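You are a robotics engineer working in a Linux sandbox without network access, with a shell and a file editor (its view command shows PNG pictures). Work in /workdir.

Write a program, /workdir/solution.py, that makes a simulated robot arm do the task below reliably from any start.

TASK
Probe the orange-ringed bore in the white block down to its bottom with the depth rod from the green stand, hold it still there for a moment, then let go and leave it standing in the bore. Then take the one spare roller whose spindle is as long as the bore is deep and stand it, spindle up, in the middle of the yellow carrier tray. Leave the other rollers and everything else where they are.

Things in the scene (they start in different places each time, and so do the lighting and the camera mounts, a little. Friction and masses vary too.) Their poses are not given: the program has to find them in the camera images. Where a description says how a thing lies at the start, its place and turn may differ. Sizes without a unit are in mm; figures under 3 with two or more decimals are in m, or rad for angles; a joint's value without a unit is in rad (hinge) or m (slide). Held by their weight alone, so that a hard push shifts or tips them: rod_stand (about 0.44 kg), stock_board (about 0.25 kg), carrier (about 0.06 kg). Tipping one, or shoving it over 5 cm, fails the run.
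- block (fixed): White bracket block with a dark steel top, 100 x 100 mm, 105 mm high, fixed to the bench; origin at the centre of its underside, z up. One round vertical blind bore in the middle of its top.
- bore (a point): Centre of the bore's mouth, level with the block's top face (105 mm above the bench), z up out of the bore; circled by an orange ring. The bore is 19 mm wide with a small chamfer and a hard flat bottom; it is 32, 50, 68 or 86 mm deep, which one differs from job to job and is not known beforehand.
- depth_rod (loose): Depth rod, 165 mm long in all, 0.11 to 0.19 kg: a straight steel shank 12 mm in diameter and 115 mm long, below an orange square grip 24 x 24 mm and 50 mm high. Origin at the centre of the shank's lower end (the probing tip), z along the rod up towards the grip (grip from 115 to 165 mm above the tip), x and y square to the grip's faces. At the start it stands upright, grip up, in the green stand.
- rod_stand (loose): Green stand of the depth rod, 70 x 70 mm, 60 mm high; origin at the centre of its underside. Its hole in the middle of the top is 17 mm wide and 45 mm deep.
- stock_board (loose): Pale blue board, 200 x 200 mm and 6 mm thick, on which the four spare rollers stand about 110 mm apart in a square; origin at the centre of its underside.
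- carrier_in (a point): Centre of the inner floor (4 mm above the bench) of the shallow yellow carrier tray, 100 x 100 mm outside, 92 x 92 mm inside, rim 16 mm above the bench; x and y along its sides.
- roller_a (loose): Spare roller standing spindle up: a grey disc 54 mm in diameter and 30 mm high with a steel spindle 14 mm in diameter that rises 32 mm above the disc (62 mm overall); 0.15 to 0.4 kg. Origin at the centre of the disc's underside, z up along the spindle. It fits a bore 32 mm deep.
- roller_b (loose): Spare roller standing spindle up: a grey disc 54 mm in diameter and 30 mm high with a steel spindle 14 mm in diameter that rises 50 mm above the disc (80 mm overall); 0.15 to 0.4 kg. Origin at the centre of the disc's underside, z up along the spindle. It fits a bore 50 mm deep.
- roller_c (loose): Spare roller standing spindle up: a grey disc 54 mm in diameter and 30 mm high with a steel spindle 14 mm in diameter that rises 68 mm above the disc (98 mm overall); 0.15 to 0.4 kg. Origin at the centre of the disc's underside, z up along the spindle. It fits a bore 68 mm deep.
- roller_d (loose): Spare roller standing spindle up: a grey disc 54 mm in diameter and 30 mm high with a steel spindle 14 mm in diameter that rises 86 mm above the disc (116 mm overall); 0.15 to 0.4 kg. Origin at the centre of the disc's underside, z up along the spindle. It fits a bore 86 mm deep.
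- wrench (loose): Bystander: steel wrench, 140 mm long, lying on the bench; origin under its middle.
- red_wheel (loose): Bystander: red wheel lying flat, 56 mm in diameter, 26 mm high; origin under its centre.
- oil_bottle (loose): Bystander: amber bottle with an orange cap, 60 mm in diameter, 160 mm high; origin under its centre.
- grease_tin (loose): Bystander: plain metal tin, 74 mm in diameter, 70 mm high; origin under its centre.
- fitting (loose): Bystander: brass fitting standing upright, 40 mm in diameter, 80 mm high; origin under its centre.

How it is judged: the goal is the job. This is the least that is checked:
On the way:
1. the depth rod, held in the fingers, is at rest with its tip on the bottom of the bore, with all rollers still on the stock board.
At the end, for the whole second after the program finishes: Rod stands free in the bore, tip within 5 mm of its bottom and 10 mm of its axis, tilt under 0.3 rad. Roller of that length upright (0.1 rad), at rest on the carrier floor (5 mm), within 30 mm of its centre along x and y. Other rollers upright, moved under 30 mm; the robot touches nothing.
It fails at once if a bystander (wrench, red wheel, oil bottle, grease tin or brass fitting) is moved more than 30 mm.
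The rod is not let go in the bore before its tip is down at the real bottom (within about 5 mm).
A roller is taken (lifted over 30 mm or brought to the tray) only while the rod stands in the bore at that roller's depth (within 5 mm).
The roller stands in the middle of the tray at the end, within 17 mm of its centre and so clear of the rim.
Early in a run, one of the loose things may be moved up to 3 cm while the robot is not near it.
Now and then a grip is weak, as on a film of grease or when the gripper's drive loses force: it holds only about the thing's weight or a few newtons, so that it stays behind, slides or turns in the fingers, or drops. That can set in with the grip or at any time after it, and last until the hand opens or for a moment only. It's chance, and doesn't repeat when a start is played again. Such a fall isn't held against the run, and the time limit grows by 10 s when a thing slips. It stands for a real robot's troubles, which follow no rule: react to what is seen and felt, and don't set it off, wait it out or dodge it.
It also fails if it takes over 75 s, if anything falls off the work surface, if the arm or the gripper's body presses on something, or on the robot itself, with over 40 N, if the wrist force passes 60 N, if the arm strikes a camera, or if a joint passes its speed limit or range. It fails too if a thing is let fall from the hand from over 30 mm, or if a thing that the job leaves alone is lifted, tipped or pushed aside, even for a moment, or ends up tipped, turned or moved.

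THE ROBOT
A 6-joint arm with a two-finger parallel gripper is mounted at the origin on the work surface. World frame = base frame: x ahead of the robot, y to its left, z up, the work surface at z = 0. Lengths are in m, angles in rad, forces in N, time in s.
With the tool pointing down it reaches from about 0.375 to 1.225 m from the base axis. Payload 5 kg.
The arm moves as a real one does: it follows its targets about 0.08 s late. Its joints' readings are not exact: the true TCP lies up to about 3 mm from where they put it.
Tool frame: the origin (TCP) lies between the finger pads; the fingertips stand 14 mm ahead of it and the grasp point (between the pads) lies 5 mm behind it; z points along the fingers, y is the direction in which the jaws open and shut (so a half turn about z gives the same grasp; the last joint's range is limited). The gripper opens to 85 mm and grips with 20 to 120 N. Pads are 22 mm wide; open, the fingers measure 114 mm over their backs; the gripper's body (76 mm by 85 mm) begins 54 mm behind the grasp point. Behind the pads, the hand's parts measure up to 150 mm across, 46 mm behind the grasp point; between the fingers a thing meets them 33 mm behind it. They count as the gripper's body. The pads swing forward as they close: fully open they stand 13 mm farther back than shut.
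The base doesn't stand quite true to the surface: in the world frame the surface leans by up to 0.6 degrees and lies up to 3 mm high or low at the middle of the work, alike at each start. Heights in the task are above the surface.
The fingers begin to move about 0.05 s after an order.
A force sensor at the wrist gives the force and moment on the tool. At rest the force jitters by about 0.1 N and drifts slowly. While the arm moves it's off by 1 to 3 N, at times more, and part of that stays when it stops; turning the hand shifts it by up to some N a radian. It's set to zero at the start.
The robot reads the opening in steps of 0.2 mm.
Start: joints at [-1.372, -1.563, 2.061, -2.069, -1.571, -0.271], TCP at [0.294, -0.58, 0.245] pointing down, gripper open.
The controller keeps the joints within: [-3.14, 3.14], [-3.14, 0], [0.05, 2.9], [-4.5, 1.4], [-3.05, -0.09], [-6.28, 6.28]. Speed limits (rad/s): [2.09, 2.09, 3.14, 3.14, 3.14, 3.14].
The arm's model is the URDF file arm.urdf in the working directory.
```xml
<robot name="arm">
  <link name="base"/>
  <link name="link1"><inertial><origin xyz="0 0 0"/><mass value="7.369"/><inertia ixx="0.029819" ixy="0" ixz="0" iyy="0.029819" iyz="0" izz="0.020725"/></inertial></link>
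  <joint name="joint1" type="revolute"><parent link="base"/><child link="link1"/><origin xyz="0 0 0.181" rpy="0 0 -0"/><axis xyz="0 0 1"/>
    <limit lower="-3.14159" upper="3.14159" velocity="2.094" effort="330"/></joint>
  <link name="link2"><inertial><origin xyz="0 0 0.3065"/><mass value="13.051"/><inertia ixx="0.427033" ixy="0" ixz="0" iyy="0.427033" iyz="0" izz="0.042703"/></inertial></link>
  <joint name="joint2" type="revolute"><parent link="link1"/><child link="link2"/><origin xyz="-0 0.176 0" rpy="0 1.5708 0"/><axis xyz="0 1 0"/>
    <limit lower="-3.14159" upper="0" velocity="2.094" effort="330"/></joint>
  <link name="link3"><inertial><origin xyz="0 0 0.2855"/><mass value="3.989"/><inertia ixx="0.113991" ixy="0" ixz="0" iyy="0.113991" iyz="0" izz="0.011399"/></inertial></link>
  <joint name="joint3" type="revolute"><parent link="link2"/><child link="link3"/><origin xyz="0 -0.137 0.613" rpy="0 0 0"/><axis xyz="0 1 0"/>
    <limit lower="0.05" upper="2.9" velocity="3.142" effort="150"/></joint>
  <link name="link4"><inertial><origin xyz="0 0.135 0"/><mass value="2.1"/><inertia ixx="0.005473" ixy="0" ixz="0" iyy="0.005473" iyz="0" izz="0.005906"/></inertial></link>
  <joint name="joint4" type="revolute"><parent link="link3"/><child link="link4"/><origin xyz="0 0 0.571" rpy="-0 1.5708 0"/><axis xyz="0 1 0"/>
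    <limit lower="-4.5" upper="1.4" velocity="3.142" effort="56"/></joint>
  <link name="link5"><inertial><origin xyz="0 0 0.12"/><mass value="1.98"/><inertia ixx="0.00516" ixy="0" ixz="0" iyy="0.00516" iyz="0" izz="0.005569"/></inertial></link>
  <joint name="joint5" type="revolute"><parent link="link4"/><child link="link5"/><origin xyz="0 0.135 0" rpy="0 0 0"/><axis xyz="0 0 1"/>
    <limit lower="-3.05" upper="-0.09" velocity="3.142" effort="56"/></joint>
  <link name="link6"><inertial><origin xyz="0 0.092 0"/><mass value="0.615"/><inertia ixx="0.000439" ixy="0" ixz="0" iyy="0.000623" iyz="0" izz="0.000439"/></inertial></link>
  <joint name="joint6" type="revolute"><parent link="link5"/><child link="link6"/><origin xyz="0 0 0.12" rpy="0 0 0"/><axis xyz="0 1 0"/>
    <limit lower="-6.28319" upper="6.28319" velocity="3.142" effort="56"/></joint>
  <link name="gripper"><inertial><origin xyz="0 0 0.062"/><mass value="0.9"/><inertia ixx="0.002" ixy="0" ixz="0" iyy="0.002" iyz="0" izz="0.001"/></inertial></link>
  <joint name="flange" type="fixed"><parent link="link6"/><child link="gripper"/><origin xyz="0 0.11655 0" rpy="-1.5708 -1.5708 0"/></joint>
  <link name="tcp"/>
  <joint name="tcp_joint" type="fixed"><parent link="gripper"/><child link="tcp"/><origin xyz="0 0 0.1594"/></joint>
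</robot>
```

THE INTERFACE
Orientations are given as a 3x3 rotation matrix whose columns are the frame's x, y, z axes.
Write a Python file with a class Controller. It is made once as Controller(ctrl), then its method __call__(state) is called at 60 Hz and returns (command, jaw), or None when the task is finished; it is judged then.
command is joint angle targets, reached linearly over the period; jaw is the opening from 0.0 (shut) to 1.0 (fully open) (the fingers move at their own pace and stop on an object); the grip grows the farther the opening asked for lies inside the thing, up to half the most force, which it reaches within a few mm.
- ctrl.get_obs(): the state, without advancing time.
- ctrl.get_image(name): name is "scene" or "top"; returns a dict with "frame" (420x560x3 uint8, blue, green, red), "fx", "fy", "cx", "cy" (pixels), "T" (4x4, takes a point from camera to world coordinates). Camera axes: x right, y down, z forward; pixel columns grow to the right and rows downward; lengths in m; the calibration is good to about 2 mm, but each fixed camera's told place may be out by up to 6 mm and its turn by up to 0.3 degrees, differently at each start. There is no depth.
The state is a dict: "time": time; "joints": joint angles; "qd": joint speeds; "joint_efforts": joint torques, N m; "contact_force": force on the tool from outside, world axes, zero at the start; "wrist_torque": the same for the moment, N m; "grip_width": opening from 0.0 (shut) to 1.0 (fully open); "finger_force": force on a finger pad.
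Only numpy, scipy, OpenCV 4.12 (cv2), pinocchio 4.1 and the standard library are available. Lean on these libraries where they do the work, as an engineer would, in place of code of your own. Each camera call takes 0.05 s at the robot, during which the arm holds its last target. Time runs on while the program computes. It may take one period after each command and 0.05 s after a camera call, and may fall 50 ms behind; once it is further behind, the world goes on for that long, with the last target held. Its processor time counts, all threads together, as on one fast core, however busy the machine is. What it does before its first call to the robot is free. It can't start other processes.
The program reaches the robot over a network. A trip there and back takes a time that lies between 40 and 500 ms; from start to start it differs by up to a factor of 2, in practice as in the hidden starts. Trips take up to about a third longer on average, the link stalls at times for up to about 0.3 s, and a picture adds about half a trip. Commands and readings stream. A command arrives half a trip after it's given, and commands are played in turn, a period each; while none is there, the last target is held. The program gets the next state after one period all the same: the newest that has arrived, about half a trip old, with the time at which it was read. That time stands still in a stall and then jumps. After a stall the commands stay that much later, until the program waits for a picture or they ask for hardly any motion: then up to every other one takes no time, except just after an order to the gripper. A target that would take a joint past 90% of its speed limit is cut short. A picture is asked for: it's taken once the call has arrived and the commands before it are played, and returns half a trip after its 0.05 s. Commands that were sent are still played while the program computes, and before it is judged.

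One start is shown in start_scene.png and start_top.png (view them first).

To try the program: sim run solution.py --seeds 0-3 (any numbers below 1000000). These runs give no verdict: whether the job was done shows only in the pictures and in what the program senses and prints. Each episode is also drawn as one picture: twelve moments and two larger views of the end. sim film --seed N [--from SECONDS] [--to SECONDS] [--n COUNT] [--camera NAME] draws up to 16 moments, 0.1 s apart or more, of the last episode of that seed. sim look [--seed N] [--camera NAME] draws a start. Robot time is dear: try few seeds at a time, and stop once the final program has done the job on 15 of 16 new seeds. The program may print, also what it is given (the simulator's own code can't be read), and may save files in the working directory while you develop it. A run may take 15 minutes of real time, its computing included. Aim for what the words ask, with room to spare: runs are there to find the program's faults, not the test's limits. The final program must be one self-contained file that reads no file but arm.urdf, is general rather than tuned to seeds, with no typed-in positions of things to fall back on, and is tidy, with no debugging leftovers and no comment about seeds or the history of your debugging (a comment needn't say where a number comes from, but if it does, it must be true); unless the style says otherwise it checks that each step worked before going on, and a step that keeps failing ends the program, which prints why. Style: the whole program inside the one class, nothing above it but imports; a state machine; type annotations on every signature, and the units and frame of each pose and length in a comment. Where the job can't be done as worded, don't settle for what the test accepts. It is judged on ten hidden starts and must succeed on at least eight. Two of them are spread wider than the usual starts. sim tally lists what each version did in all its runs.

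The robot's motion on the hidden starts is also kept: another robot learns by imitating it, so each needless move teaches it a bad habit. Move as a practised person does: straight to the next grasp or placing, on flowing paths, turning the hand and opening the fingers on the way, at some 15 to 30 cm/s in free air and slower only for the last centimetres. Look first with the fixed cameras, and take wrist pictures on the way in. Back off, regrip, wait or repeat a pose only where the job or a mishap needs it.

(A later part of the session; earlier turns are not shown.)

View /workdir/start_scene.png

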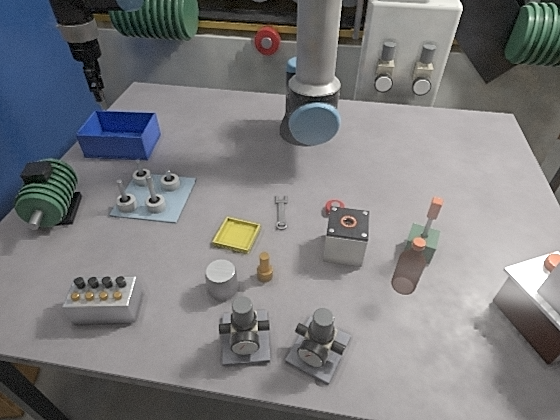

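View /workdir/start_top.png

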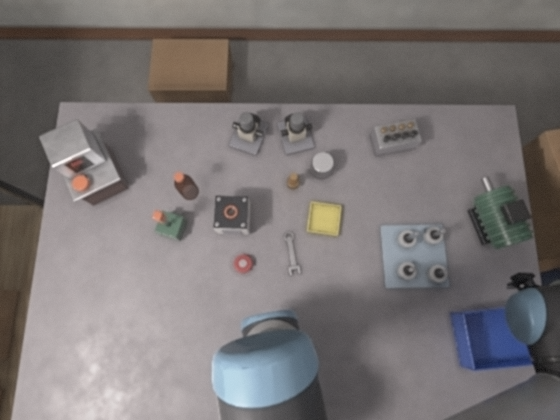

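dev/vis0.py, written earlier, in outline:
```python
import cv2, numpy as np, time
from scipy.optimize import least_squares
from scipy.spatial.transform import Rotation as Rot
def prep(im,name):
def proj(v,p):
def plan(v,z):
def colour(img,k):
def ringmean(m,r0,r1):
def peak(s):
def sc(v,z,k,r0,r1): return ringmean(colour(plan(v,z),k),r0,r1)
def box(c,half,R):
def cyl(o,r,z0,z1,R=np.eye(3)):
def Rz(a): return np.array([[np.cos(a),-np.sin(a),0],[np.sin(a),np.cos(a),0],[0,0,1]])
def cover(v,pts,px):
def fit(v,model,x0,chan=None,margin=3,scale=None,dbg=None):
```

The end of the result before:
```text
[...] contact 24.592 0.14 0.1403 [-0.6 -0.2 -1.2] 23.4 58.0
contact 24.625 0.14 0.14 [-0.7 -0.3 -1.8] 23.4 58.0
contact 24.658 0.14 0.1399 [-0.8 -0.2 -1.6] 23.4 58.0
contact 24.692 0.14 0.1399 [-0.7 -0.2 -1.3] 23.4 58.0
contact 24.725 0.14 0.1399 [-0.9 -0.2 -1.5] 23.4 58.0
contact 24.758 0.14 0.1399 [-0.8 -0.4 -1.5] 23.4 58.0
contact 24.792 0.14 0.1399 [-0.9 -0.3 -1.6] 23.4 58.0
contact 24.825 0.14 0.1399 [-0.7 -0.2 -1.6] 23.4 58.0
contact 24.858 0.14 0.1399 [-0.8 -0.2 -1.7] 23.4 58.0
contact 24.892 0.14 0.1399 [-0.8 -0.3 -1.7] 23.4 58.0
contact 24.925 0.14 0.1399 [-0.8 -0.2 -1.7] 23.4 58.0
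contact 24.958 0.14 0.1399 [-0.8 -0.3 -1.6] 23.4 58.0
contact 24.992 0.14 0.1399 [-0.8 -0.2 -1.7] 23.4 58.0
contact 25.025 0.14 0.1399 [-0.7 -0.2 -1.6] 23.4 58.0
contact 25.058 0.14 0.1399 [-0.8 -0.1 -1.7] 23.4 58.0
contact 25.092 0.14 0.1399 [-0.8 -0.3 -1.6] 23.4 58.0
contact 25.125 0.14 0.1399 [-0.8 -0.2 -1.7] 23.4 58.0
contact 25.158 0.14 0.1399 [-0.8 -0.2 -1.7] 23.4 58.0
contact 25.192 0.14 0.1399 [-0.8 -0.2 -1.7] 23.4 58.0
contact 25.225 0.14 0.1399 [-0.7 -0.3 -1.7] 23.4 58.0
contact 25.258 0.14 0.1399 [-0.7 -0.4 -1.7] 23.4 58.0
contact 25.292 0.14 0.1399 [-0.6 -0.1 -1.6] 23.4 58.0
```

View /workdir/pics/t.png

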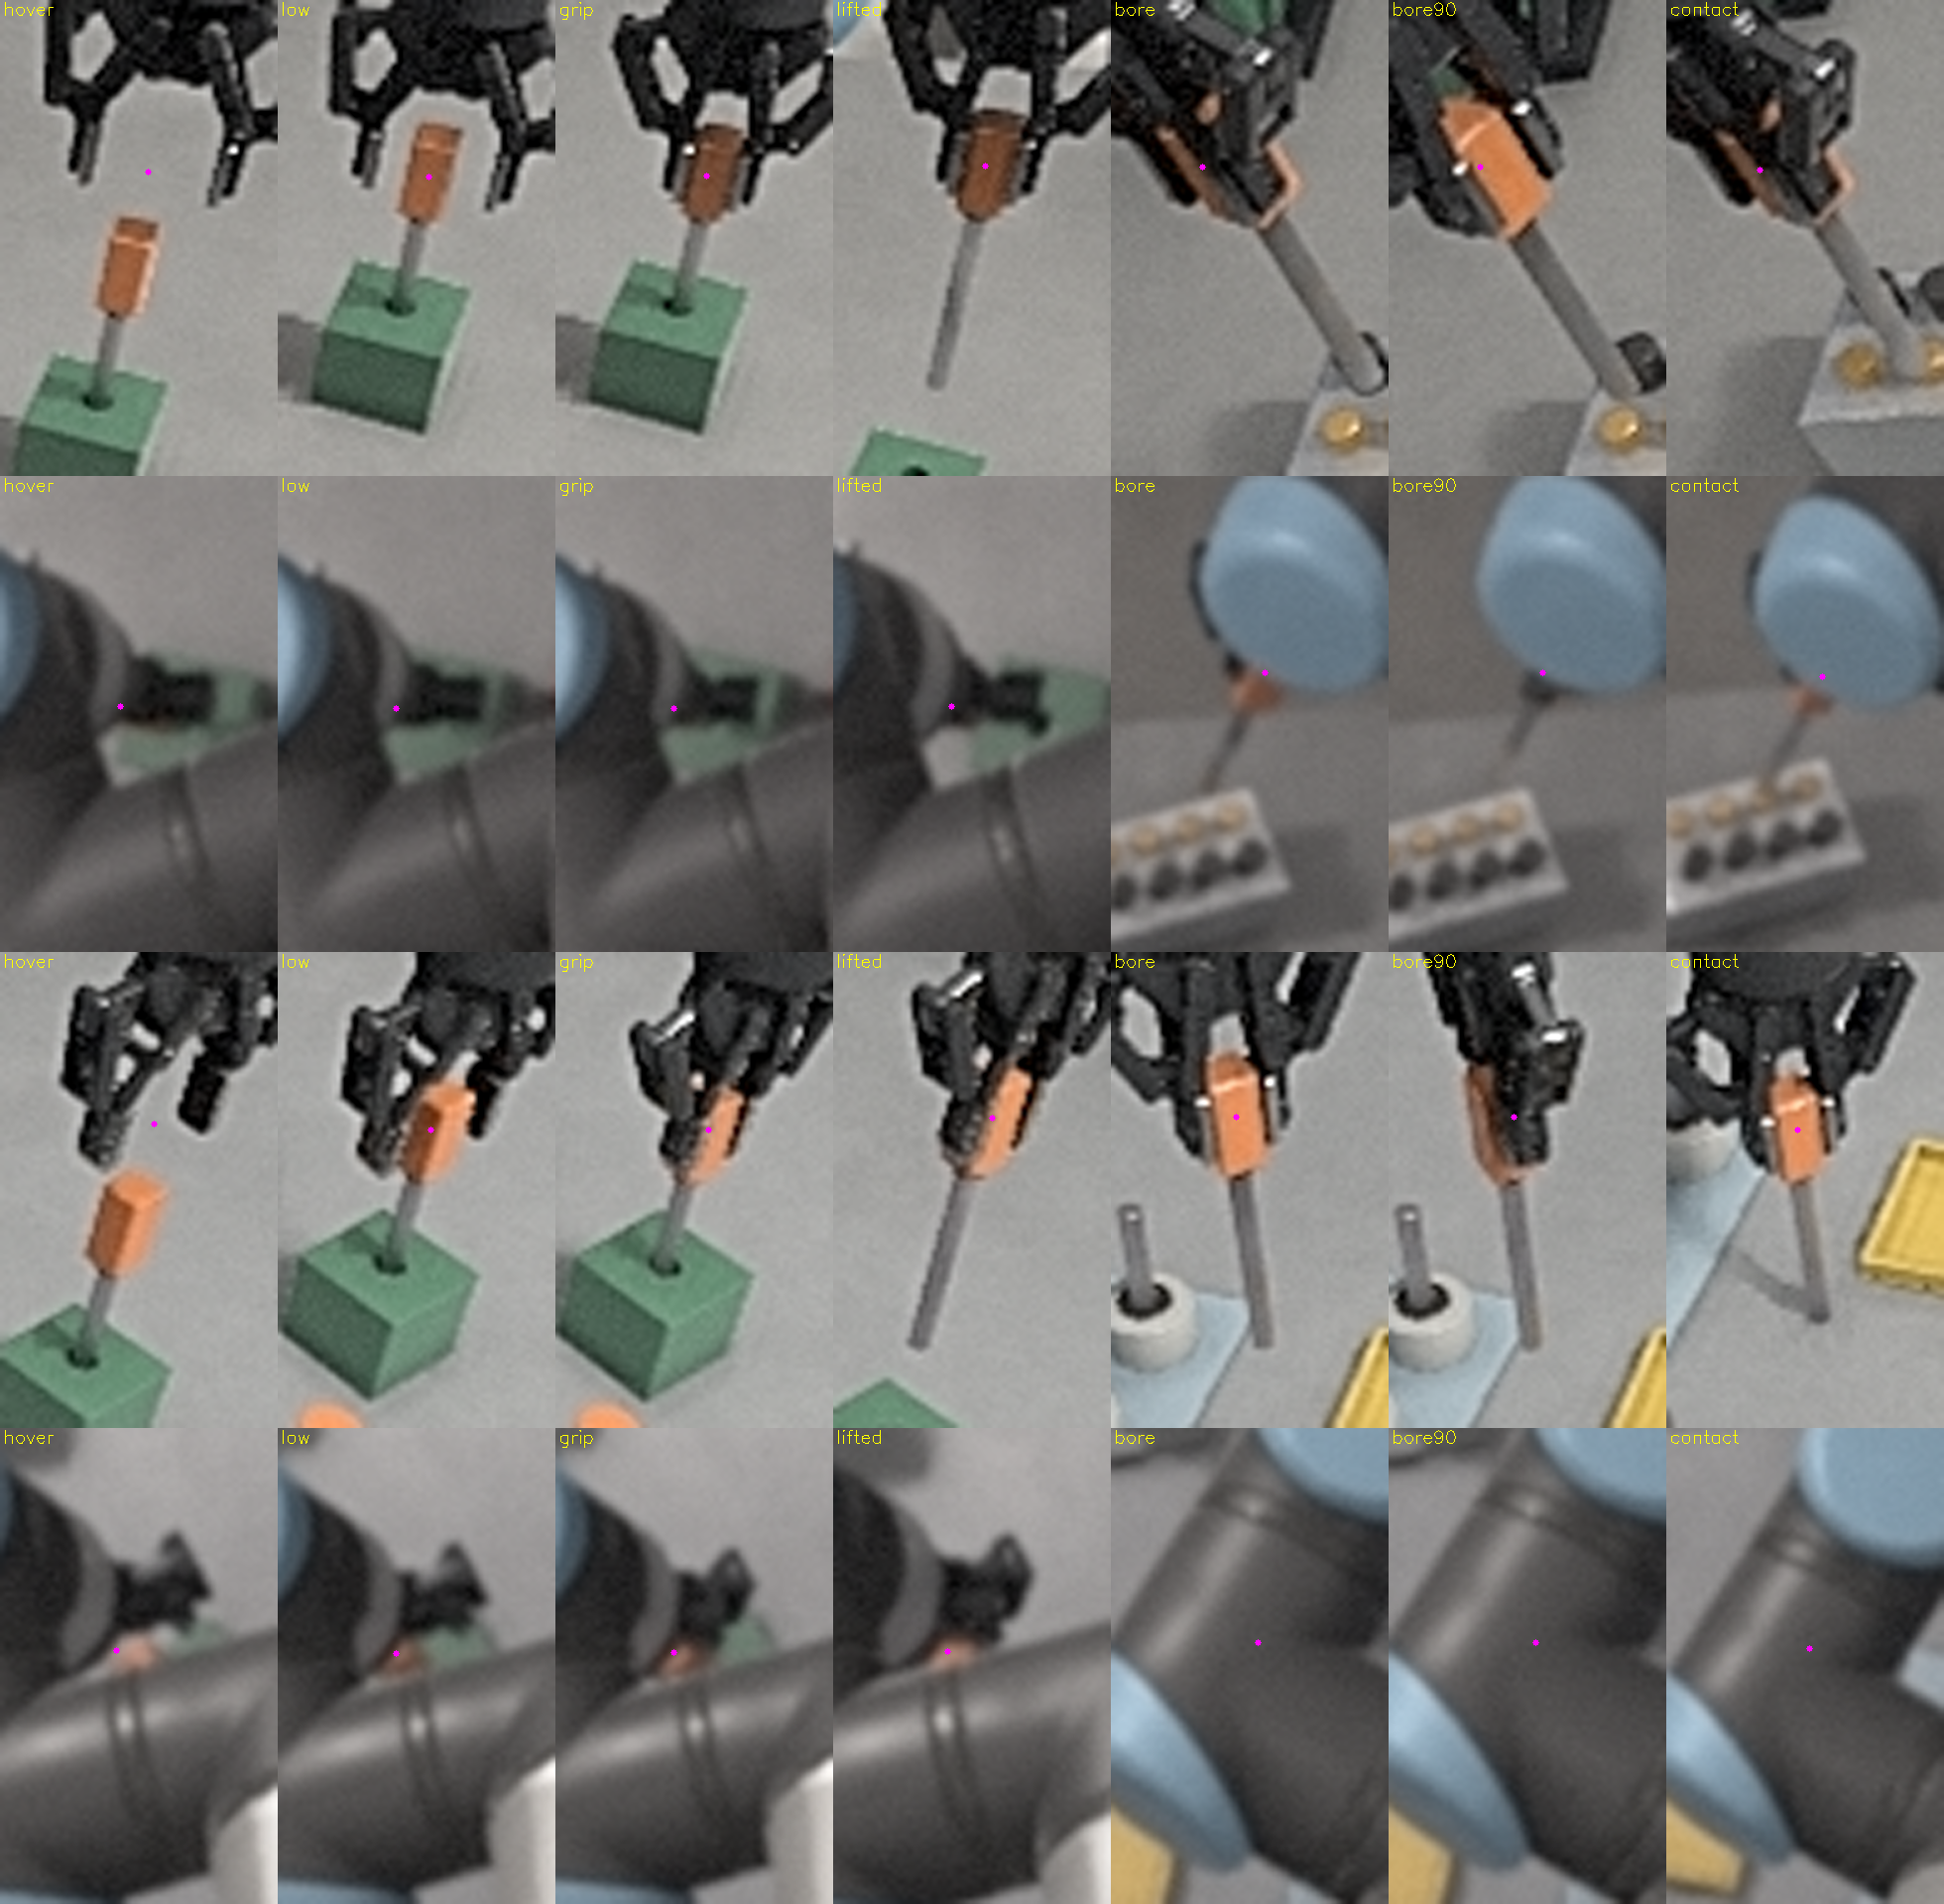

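```bash
cd /workdir; cat > dev/fing.py <<'E'
import sys; sys.path.insert(0,'dev')
from vis0 import *
import pickle,glob
np.set_printoptions(precision=4,suppress=True,linewidth=200)
def fingers(M,w,g,d):
    tip=.014-(.0569-np.sqrt(.0571**2-(w/2-.0049)**2))*.94
    out=[]
    for s in(-1,1):
        out.append(box(M[:3,3]+d+M[:3,:3]@[0,s*(w/2+g[0]/2),tip-.019],[.011,g[0]/2,.019],M[:3,:3]))
        out.append(box(M[:3,3]+d+M[:3,:3]@[0,s*(w/2+(g[0]+g[1])/2),tip-g[2]-.015],[g[3],(g[1]-g[0])/2,.015],M[:3,:3]))
    return out
rows=[]
for f in sorted(glob.glob('data/ex_*'))[-2:]:
    log,pics=pickle.load(open(f,'rb')); row=[]
    for d in [pics[i] for i in (1,2,4,5)]:
        v=prep(d['scene'],'scene'); M=d['M']; uv=np.round(proj(v,M[:3,3]+[0,0,.005])); w=d['st']['grip_width']*.085
        im=cv2.resize(cv2.getRectSubPix(d['scene']['frame'],(47,47),tuple(uv)),None,fx=10,fy=10,interpolation=cv2.INTER_NEAREST)
        im=(255*(im/255.)**.6).astype(np.uint8)
        row.append(im.copy())
        for p in fingers(M,w,[.007,.0145,.012,.008],np.zeros(3)): cv2.polylines(im,[cv2.convexHull(np.round((proj(v,p)-uv+23.5)*10-.5).astype(np.int32))],True,(255,0,255),1)
        row.append(im)
    rows+= [np.hstack(row[::2]),np.hstack(row[1::2])]
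cv2.imwrite('pics/t.png',np.vstack(rows))
E
python3 dev/fing.py
```

View /workdir/pics/t.png

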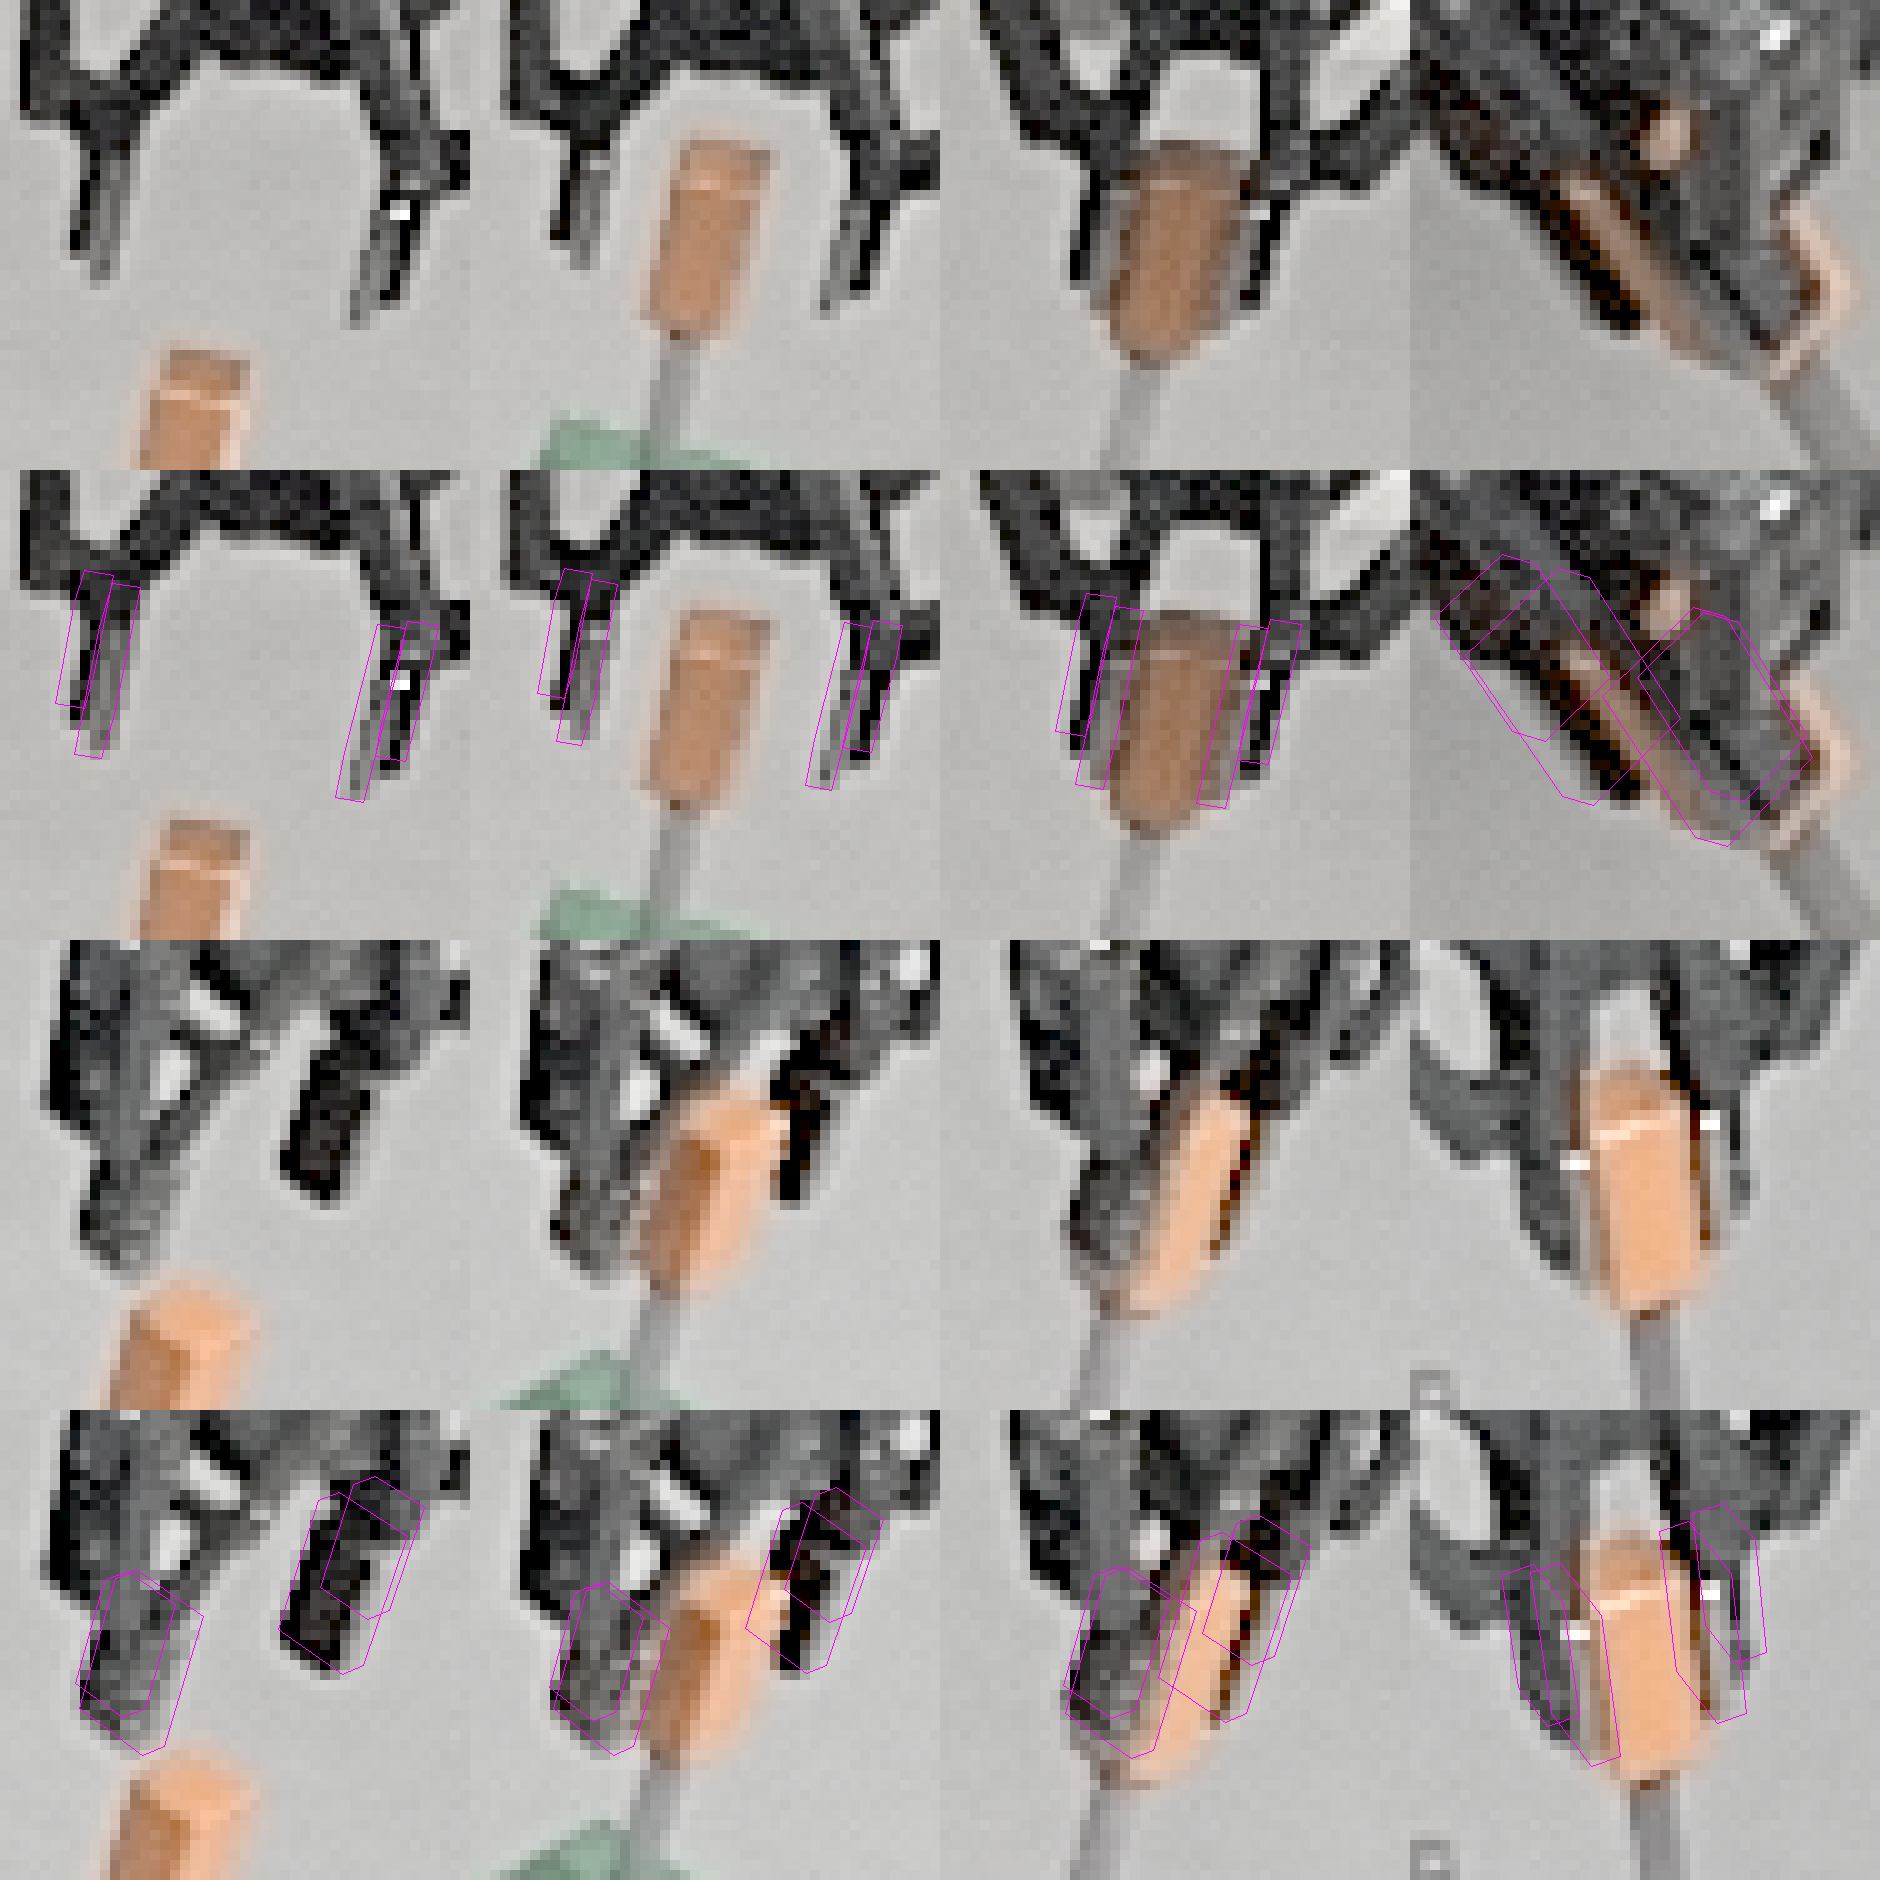

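```bash
cd /workdir; mkdir -p looks; time (for s in $(seq 100 159); do for c in scene top; do p=$(sim look --seed $s --camera $c | sed 's/picture: //'); mv $p looks/${c}_$s.png; done; done); ls looks | wc -l; python3 -c "
import cv2,numpy as np
im=[cv2.resize(cv2.imread(f'looks/top_{s}.png')[100:350,60:500],None,fx=.9,fy=.9) for s in range(100,130)]
cv2.imwrite('pics/t.png',np.vstack([np.hstack(im[i:i+5]) for i in range(0,30,5)]))"
```

View /workdir/pics/t.png

```text
120

real	2m48.783s
user	0m4.315s
sys	0m1.062s
```

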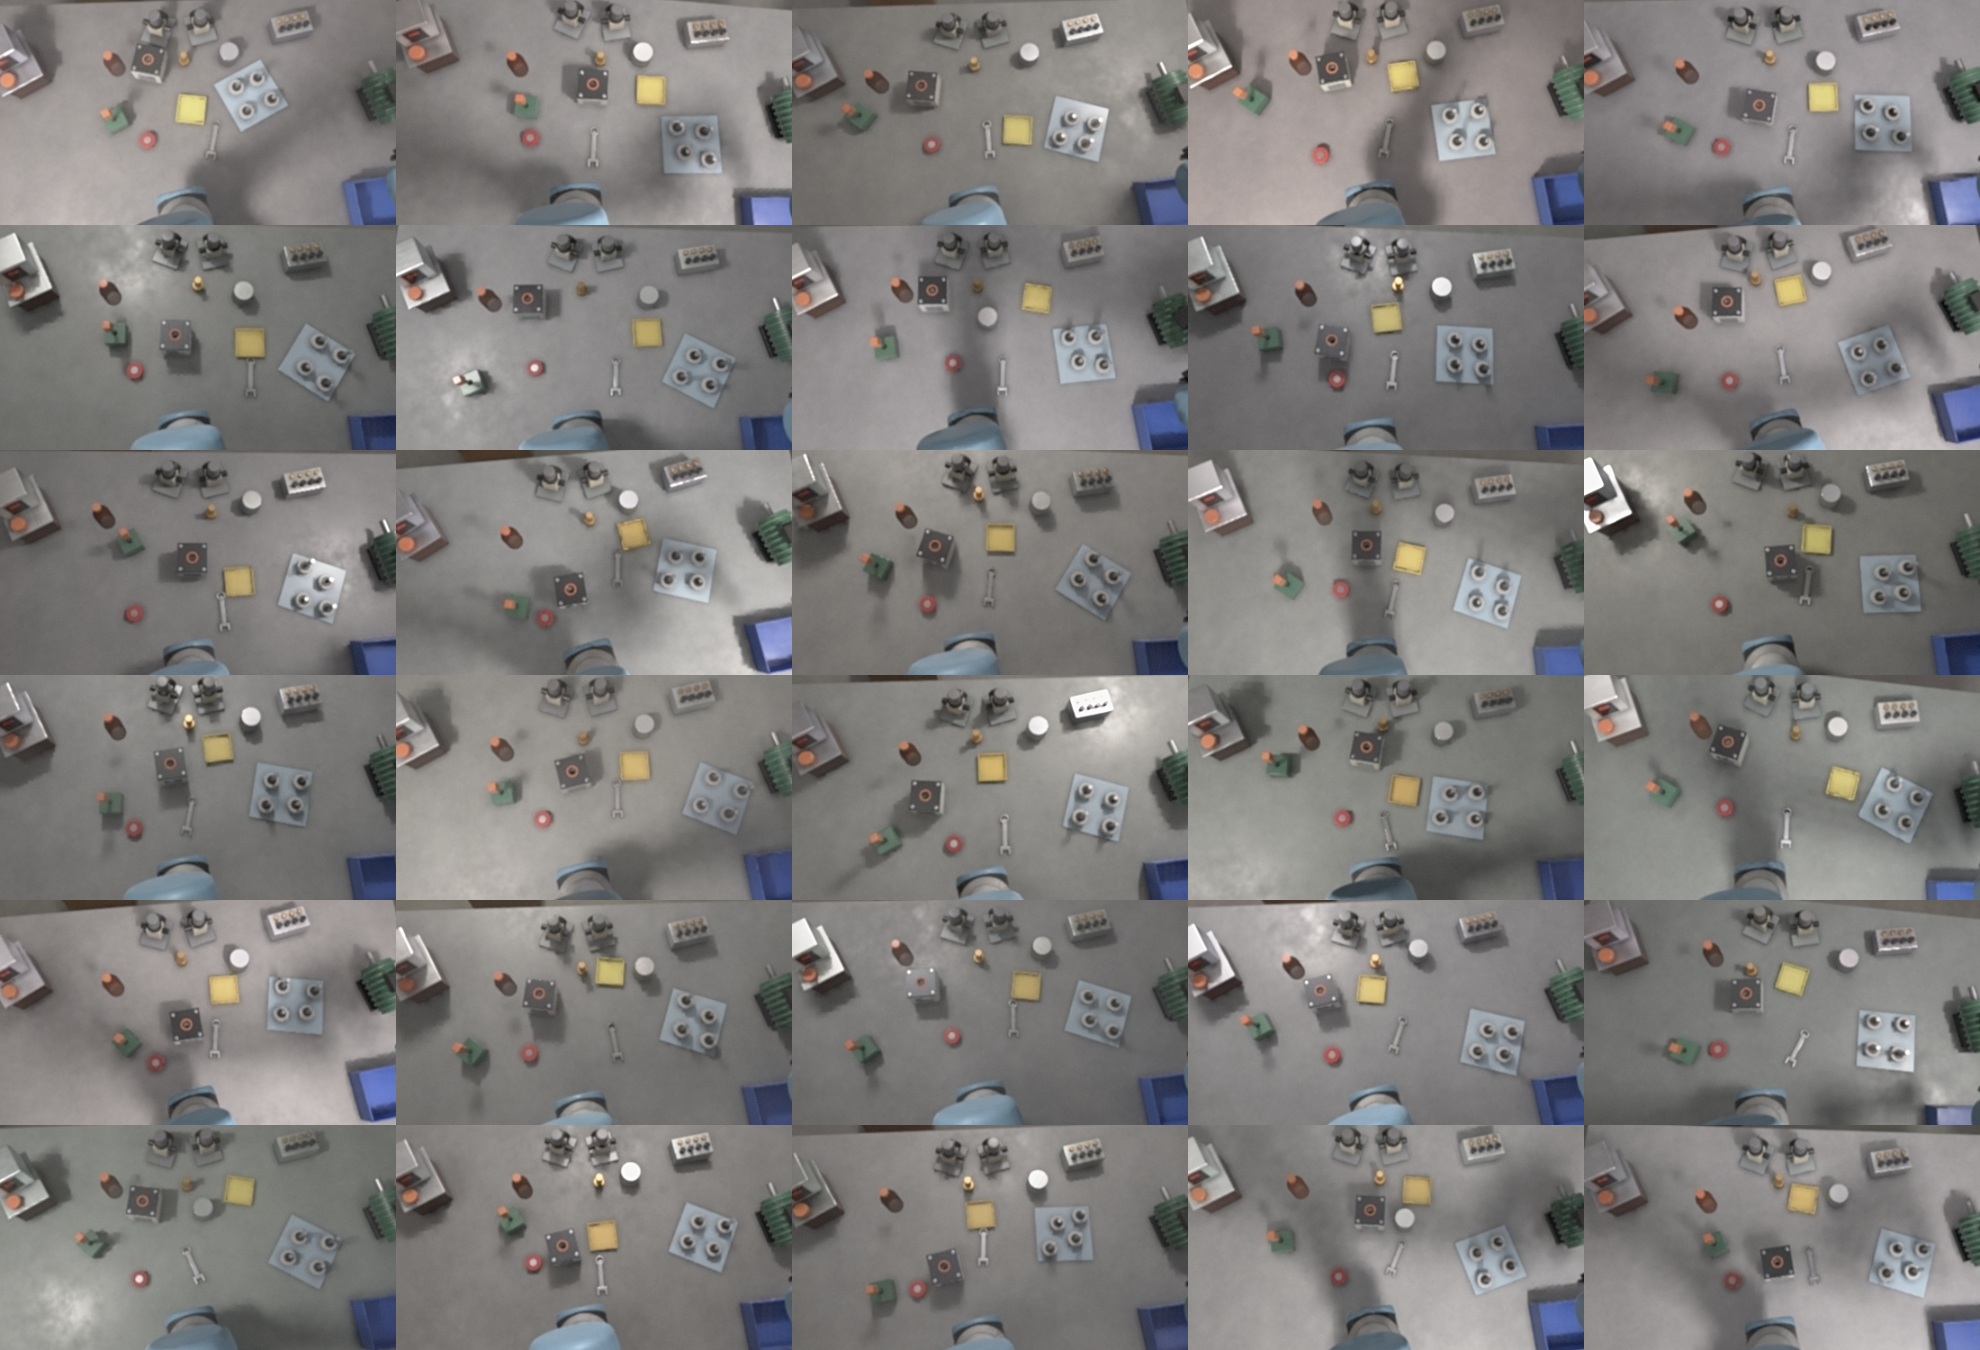

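```bash
cd /workdir; cat > dev/pnp.py <<'E'
import cv2,numpy as np,pickle,glob
from scipy.optimize import least_squares
from scipy.spatial.transform import Rotation as Rot
refs=[pickle.load(open(f,'rb')) for f in sorted(glob.glob('data/cap_*'))]
sift=cv2.SIFT_create(contrastThreshold=.02)
def feat(f):
    k,d=sift.detectAndCompute(cv2.resize(cv2.cvtColor(f,6),None,fx=2,fy=2),None); return (np.array([p.pt for p in k])+.5)/2-.5,d
out={}
for c in('scene','top'):
    R=[]
    r0=refs[0][c]; K=np.array([[r0['fx'],0,r0['cx']],[0,r0['fy'],r0['cy']],[0,0,1]])
    for r in refs:
        uv,d=feat(r[c]['frame']); T=r[c]['T']; ray=np.c_[uv,np.ones(len(uv))]@np.linalg.inv(K).T@T[:3,:3].T
        X=T[:3,3]+ray*((.05-T[2,3])/ray[:,2])[:,None]
        ok=(ray[:,2]<0)&(X[:,0]>-.2)&(X[:,0]<1.05)&(abs(X[:,1])<.8)&~((X[:,0]>.25)&(X[:,0]<.83)&(abs(X[:,1])<.5))
        if c=='top': ok&=X[:,0]>.25
        R.append((X[ok],d[ok]))
    Tm=np.mean([r[c]['T'][:3,3] for r in refs],0)
    for s in range(100,160):
        f=cv2.imread(f'looks/{c}_{s}.png'); uv,d=feat(f); A=[];B=[]
        for X,dd in R:
            for m,n in cv2.BFMatcher().knnMatch(d,dd,k=2):
                if m.distance<.75*n.distance: A.append(X[m.trainIdx]);B.append(uv[m.queryIdx])
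        A=np.array(A);B=np.array(B)
        def pose(x):
            T=np.eye(4);T[:3,:3]=Rot.from_rotvec(x[:3]).as_matrix()@r0['T'][:3,:3];T[:3,3]=Tm+x[3:];return T
        def res(x):
            T=pose(x);h=(A-T[:3,3])@T[:3,:3]@K.T;return np.r_[(h[:,:2]/h[:,2:]-B).ravel(),x[3:]/.03]
        x=np.zeros(6)
        for fs in(10,3,1): x=least_squares(res,x,loss='cauchy',f_scale=fs).x
        out.setdefault(s,{})[c]=dict(r0,frame=f,T=pose(x))
        if s<106: print(c,s,len(A),(abs(res(x))<1.5).mean().round(2),x.round(3))
pickle.dump(out,open('data/looks.pkl','wb'))
E
python3 dev/pnp.py
```

```text
scene 100 585 0.35 [-0.002  0.044 -0.029  0.021  0.001 -0.007]
scene 101 444 0.21 [0.021 0.038 0.039 0.016 0.021 0.006]
scene 102 400 0.19 [ 0.005  0.023 -0.034  0.022 -0.008  0.001]
scene 103 568 0.27 [ 0.019  0.019 -0.001 -0.001  0.007  0.004]
scene 104 486 0.19 [ 0.003  0.009  0.015  0.018  0.016 -0.006]
scene 105 462 0.28 [ 0.01   0.013  0.02  -0.002  0.001  0.013]
top 100 176 0.37 [ 0.018  0.027 -0.11   0.06  -0.026  0.017]
top 101 84 0.44 [ 0.011 -0.03   0.007 -0.021 -0.02  -0.028]
top 102 92 0.37 [ 0.007 -0.018 -0.119  0.008 -0.009  0.024]
top 103 182 0.37 [ 0.005 -0.012 -0.102 -0.009 -0.002 -0.008]
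top 104 106 0.32 [ 0.013 -0.032 -0.108 -0.013 -0.018 -0.022]
top 105 168 0.5 [ 0.002 -0.063 -0.05  -0.053  0.003 -0.031]
```

```bash
cd /workdir; cat > dev/t1.py <<'E'
import sys; sys.path.insert(0,'dev')
from vis0 import *
import pickle,glob
np.set_printoptions(precision=3,suppress=True,linewidth=200)
L=pickle.load(open('data/looks.pkl','rb'))
def kern(r0,r1):
    n=int(r1/GS)+1; a=np.arange(-n,n+1)*GS; r=np.hypot(a[:,None],a); return ((r>=r0)&(r<=r1)).astype(np.uint8)
def org(img):
    b,g,r=cv2.split(img); return np.clip(np.minimum(r-g,3*(g-b))/((b+g+r)/3+.15)/.3,0,1)
def second(m,p,r=.06):
    m=m.copy(); cv2.circle(m,(int((p[1]-GY0)/GS),int((p[0]-GX0)/GS)),int(r/GS),0,-1); return m
out={}
for s,d in L.items():
    V=[prep(d[k],k) for k in('scene','top')]; line=f'{s}'; pts=[]
    for v in V:
        pl=plan(v,.105); o=org(pl); g=colour(pl,'grey')
        ring=np.clip(cv2.erode(o,kern(.0145,.0175))+ringmean(o,.013,.019)-2*ringmean(o,.027,.045),0,None)*np.clip(ringmean(g,.013,.019)-ringmean(g,0,.009),0,.3)
        rod=ringmean(org(plan(v,.155)),0,.014)*sc(v,.045,'green',.012,.035)
        tray=sc(v,.01,'yellow',0,.05)
        g=colour(plan(v,.036),'grey')
        rol=np.clip(ringmean(g,.018,.026)-ringmean(g,0,.015),0,1)*sc(v,.015,'blue',.035,.05)
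        P=[]
        for m,n,z in((ring,1,.105),(rod,1,.155),(tray,1,.01),(rol,4,.036)):
            q=[]
            for i in range(n): p,a=peak(m); m=second(m,p,.1 if z==.01 else .06); q.append([*p,z])
            line+=f'  {a:.2f}/{peak(m)[1]:.2f}'; P.append(np.mean(q,0))
        line+=' |'; pts.append(P)
    D=np.array(pts[0])-pts[1]; print(line,(D-np.median(D,0))[:,:2].__abs__().max(1), np.median(D,0)[:2]); out[s]=pts
pickle.dump(out,open('data/pts.pkl','wb'))
E
python3 dev/t1.py
```

```text
100  0.29/0.15  0.99/0.05  1.00/0.35  0.59/0.32 |  0.18/0.07  0.63/0.02  1.00/0.31  0.44/0.10 | [0.    0.006 0.    0.002] [ 0.    -0.003]
101  0.38/0.21  0.99/0.16  1.00/0.35  0.24/0.19 |  0.35/0.11  0.74/0.02  1.00/0.14  0.38/0.08 | [0.008 0.004 0.004 0.004] [-0.005  0.006]
102  0.36/0.06  0.71/0.24  1.00/0.33  0.59/0.13 |  0.23/0.10  0.82/0.00  1.00/0.15  0.31/0.15 | [0.003 0.009 0.003 0.008] [-0.006  0.   ]
103  0.15/0.15  0.96/0.15  1.00/0.44  0.53/0.33 |  0.32/0.10  0.83/0.08  1.00/0.26  0.48/0.12 | [0.313 0.002 0.002 0.006] [-0.004 -0.002]
104  0.33/0.12  0.98/0.25  1.00/0.32  0.44/0.19 |  0.32/0.11  0.73/0.01  1.00/0.28  0.49/0.10 | [0.01  0.002 0.005 0.005] [-0.004  0.008]
105  0.30/0.05  0.99/0.03  1.00/0.31  0.49/0.17 |  0.18/0.15  0.65/0.01  1.00/0.16  0.49/0.10 | [0.167 0.016 0.005 0.005] [-0.004  0.003]
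106  0.43/0.11  1.00/0.45  1.00/0.27  0.54/0.19 |  0.29/0.11  0.14/0.01  1.00/0.19  0.48/0.08 | [0.002 0.009 0.003 0.005] [-0.008  0.   ]
107  0.26/0.18  0.99/0.17  1.00/0.38  0.54/0.19 |  0.17/0.08  0.76/0.01  1.00/0.30  0.48/0.08 | [0.005 0.005 0.002 0.002] [-0.001  0.   ]
108  0.33/0.09  1.00/0.16  1.00/0.45  0.58/0.17 |  0.27/0.14  0.83/0.05  1.00/0.31  0.55/0.16 | [0.002 0.007 0.002 0.007] [-0.004 -0.006]
109  0.32/0.14  0.63/0.18  1.00/0.23  0.48/0.20 |  0.28/0.11  0.69/0.00  1.00/0.23  0.36/0.11 | [0.005 0.018 0.001 0.002] [-0.003  0.001]
110  0.36/0.11  1.00/0.05  1.00/0.29  0.47/0.21 |  0.36/0.12  0.70/0.03  1.00/0.11  0.37/0.07 | [0.004 0.005 0.008 0.002] [-0.001 -0.001]
111  0.32/0.16  0.96/0.59  0.98/0.32  0.33/0.15 |  0.30/0.09  0.68/0.07  0.99/0.09  0.42/0.07 | [0.007 0.017 0.005 0.005] [-0.01   0.003]
112  0.41/0.09  0.98/0.11  1.00/0.25  0.52/0.18 |  0.34/0.21  0.74/0.02  1.00/0.11  0.45/0.15 | [0.001 0.006 0.004 0.004] [-0.002  0.003]
113  0.17/0.14  0.98/0.41  0.84/0.37  0.54/0.18 |  0.15/0.06  0.71/0.00  1.00/0.11  0.51/0.09 | [0.283 0.009 0.015 0.009] [-0.006  0.002]
114  0.29/0.15  0.67/0.07  1.00/0.54  0.56/0.18 |  0.21/0.15  0.50/0.01  1.00/0.21  0.49/0.35 | [0.002 0.012 0.002 0.003] [-0.008  0.003]
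115  0.36/0.06  0.99/0.11  1.00/0.35  0.51/0.12 |  0.30/0.19  0.60/0.04  1.00/0.17  0.49/0.15 | [0.003 0.006 0.003 0.005] [-0.003 -0.003]
116  0.27/0.17  0.95/0.21  1.00/0.21  0.52/0.16 |  0.25/0.08  0.67/0.00  0.98/0.08  0.30/0.06 | [0.003 0.018 0.003 0.003] [-0.003  0.   ]
117  0.32/0.06  1.00/0.17  1.00/0.24  0.47/0.13 |  0.34/0.13  0.71/0.01  1.00/0.11  0.52/0.13 | [0.006 0.008 0.001 0.001] [-0.002  0.003]
118  0.36/0.13  0.76/0.15  1.00/0.34  0.43/0.12 |  0.28/0.16  0.82/0.02  0.92/0.08  0.45/0.09 | [0.008 0.01  0.002 0.002] [-0.005  0.001]
119  0.32/0.15  0.95/0.46  1.00/0.36  0.44/0.20 |  0.10/0.08  0.81/0.00  1.00/0.11  0.46/0.08 | [0.004 0.008 0.002 0.002] [-0.004  0.004]
120  0.29/0.16  1.00/0.04  0.98/0.26  0.44/0.16 |  0.24/0.11  0.61/0.00  1.00/0.26  0.35/0.11 | [0.003 0.008 0.006 0.002] [-0.     0.005]
121  0.34/0.11  1.00/0.17  1.00/0.37  0.48/0.19 |  0.18/0.16  0.78/0.02  1.00/0.21  0.46/0.12 | [0.004 0.008 0.001 0.001] [-0.002  0.006]
122  0.43/0.09  1.00/0.36  1.00/0.31  0.52/0.20 |  0.16/0.14  0.83/0.02  1.00/0.13  0.45/0.14 | [0.196 0.002 0.002 0.004] [-0.005  0.005]
123  0.43/0.08  1.00/0.47  1.00/0.33  0.61/0.24 |  0.21/0.18  0.85/0.02  1.00/0.21  0.52/0.11 | [0.002 0.005 0.002 0.002] [-0.002  0.004]
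124  0.40/0.07  0.98/0.64  1.00/0.21  0.61/0.18 |  0.32/0.14  0.73/0.05  1.00/0.13  0.48/0.11 | [0.003 0.012 0.003 0.003] [-0.006  0.009]
125  0.28/0.15  0.97/0.04  1.00/0.19  0.45/0.12 |  0.19/0.08  0.42/0.00  1.00/0.15  0.36/0.06 | [0.004 0.008 0.002 0.002] [-0.004 -0.002]
126  0.30/0.05  0.77/0.17  1.00/0.28  0.62/0.14 |  0.24/0.18  0.70/0.01  0.94/0.22  0.53/0.14 | [0.002 0.023 0.007 0.002] [-0.004  0.   ]
127  0.30/0.04  0.99/0.22  1.00/0.28  0.49/0.09 |  0.26/0.18  0.68/0.03  0.94/0.15  0.42/0.13 | [0.002 0.011 0.002 0.005] [0.005 0.002]
128  0.29/0.14  0.99/0.17  0.61/0.43  0.44/0.19 |  0.23/0.16  0.72/0.02  0.99/0.10  0.44/0.08 | [0.001 0.012 0.012 0.002] [ 0.    -0.005]
129  0.27/0.12  1.00/0.10  1.00/0.38  0.44/0.22 |  0.32/0.09  0.69/0.01  1.00/0.26  0.49/0.11 | [0.006 0.009 0.006 0.006] [0.003 0.005]
130  0.34/0.17  0.96/0.10  1.00/0.25  0.39/0.13 |  0.32/0.15  0.75/0.04  1.00/0.14  0.47/0.10 | [0.004 0.014 0.002 0.002] [-0.004  0.   ]
131  0.32/0.14  0.96/0.13  0.99/0.49  0.33/0.12 |  0.21/0.05  0.65/0.02  1.00/0.14  0.48/0.11 | [0.001 0.014 0.007 0.001] [-0.001  0.002]
132  0.35/0.16  0.99/0.11  1.00/0.32  0.56/0.18 |  0.28/0.18  0.19/0.00  1.00/0.18  0.50/0.29 | [0.006 0.003 0.008 0.003] [-0.001  0.003]
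133  0.37/0.16  0.82/0.23  1.00/0.30  0.49/0.16 |  0.30/0.07  0.71/0.02  1.00/0.26  0.46/0.09 | [0.002 0.022 0.001 0.001] [-0.002 -0.002]
134  0.40/0.07  0.99/0.68  1.00/0.37  0.64/0.16 |  0.34/0.09  0.75/0.01  1.00/0.16  0.51/0.09 | [0.006 0.009 0.003 0.003] [-0.006  0.   ]
135  0.36/0.09  0.94/0.22  1.00/0.27  0.37/0.10 |  0.16/0.10  0.65/0.01  1.00/0.23  0.45/0.10 | [0.006 0.012 0.    0.   ] [-0.006 -0.003]
136  0.15/0.14  0.97/0.53  1.00/0.33  0.50/0.23 |  0.35/0.09  0.81/0.01  1.00/0.15  0.48/0.14 | [0.317 0.006 0.006 0.009] [-0.012  0.004]
137  0.45/0.08  1.00/0.05  1.00/0.28  0.46/0.19 |  0.17/0.16  0.85/0.01  1.00/0.23  0.48/0.10 | [0.131 0.005 0.005 0.005] [-0.005 -0.002]
138  0.40/0.14  1.00/0.07  1.00/0.30  0.59/0.20 |  0.10/0.06  0.66/0.00  0.99/0.22  0.36/0.12 | [0.001 0.001 0.002 0.005] [-0.001  0.   ]
139  0.32/0.10  1.00/0.02  1.00/0.24  0.58/0.18 |  0.30/0.20  0.67/0.01  1.00/0.16  0.42/0.11 | [0.    0.    0.003 0.004] [-0.006  0.   ]
140  0.41/0.08  0.99/0.09  1.00/0.23  0.66/0.20 |  0.17/0.12  0.77/0.00  1.00/0.19  0.56/0.20 | [0.18  0.002 0.005 0.002] [-0.002  0.003]
141  0.36/0.14  0.70/0.03  1.00/0.25  0.51/0.15 |  0.39/0.13  0.84/0.05  1.00/0.09  0.44/0.08 | [0.002 0.013 0.001 0.001] [-0.014 -0.003]
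142  0.39/0.18  0.95/0.31  1.00/0.31  0.47/0.17 |  0.35/0.10  0.61/0.02  0.99/0.09  0.39/0.07 | [0.002 0.015 0.002 0.002] [-0.006 -0.002]
143  0.37/0.11  0.97/0.18  1.00/0.24  0.57/0.15 |  0.15/0.07  0.58/0.01  1.00/0.10  0.25/0.12 | [0.002 0.007 0.008 0.001] [-0.001  0.004]
144  0.26/0.18  1.00/0.03  1.00/0.40  0.52/0.18 |  0.11/0.06  0.74/0.05  0.99/0.10  0.34/0.05 | [0.006 0.    0.003 0.   ] [-0.003  0.003]
145  0.33/0.14  0.98/0.16  1.00/0.28  0.40/0.22 |  0.27/0.11  0.87/0.10  1.00/0.17  0.40/0.09 | [0.005 0.002 0.005 0.002] [ 0.002 -0.004]
146  0.31/0.04  0.92/0.24  1.00/0.20  0.42/0.14 |  0.31/0.08  0.70/0.04  1.00/0.16  0.45/0.11 | [0.005 0.013 0.002 0.002] [0.001 0.005]
147  0.38/0.10  0.97/0.15  1.00/0.23  0.54/0.16 |  0.34/0.09  0.76/0.00  1.00/0.10  0.41/0.25 | [0.005 0.005 0.002 0.002] [-0.004  0.002]
148  0.30/0.04  0.97/0.33  1.00/0.33  0.51/0.15 |  0.29/0.12  0.69/0.01  1.00/0.26  0.51/0.17 | [0.004 0.005 0.004 0.002] [-0.001  0.004]
149  0.29/0.07  0.98/0.27  1.00/0.41  0.56/0.17 |  0.33/0.11  0.72/0.00  1.00/0.34  0.35/0.12 | [0.003 0.006 0.006 0.006] [-0.003  0.003]
150  0.14/0.13  0.94/0.37  1.00/0.29  0.47/0.26 |  0.28/0.11  0.82/0.00  1.00/0.15  0.54/0.08 | [0.317 0.003 0.003 0.005] [-0.003  0.007]
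151  0.34/0.11  0.99/0.30  1.00/0.28  0.36/0.14 |  0.16/0.10  0.39/0.01  1.00/0.17  0.47/0.22 | [0.008 0.01  0.006 0.004] [-0.011  0.003]
152  0.32/0.05  0.99/0.15  1.00/0.31  0.46/0.14 |  0.20/0.20  0.53/0.00  1.00/0.12  0.49/0.22 | [0.003 0.013 0.001 0.001] [-0.001  0.003]
153  0.31/0.18  1.00/0.27  1.00/0.38  0.30/0.14 |  0.10/0.07  0.70/0.02  1.00/0.13  0.34/0.05 | [0.005 0.003 0.003 0.002] [-0.002  0.003]
154  0.28/0.06  0.98/0.17  1.00/0.32  0.37/0.13 |  0.36/0.08  0.88/0.02  1.00/0.20  0.42/0.17 | [0.002 0.01  0.003 0.002] [-0.004 -0.003]
155  0.33/0.05  1.00/0.28  1.00/0.35  0.61/0.16 |  0.30/0.19  0.52/0.00  0.55/0.12  0.41/0.11 | [0.005 0.011 0.002 0.004] [0.001 0.002]
156  0.37/0.13  0.96/0.01  1.00/0.32  0.42/0.15 |  0.26/0.09  0.76/0.02  1.00/0.12  0.36/0.11 | [0.003 0.003 0.009 0.003] [0.    0.002]
157  0.31/0.12  0.64/0.23  1.00/0.28  0.49/0.12 |  0.35/0.11  0.79/0.02  1.00/0.16  0.48/0.11 | [0.003 0.021 0.001 0.001] [-0.003 -0.001]
158  0.37/0.14  0.95/0.34  1.00/0.46  0.54/0.16 |  0.25/0.07  0.58/0.09  1.00/0.16  0.39/0.08 | [0.006 0.018 0.003 0.003] [-0.006  0.   ]
159  0.44/0.11  1.00/0.32  1.00/0.32  0.49/0.11 |  0.27/0.18  0.70/0.01  0.98/0.12  0.56/0.16 | [0.009 0.01  0.003 0.003] [0.    0.004]
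```

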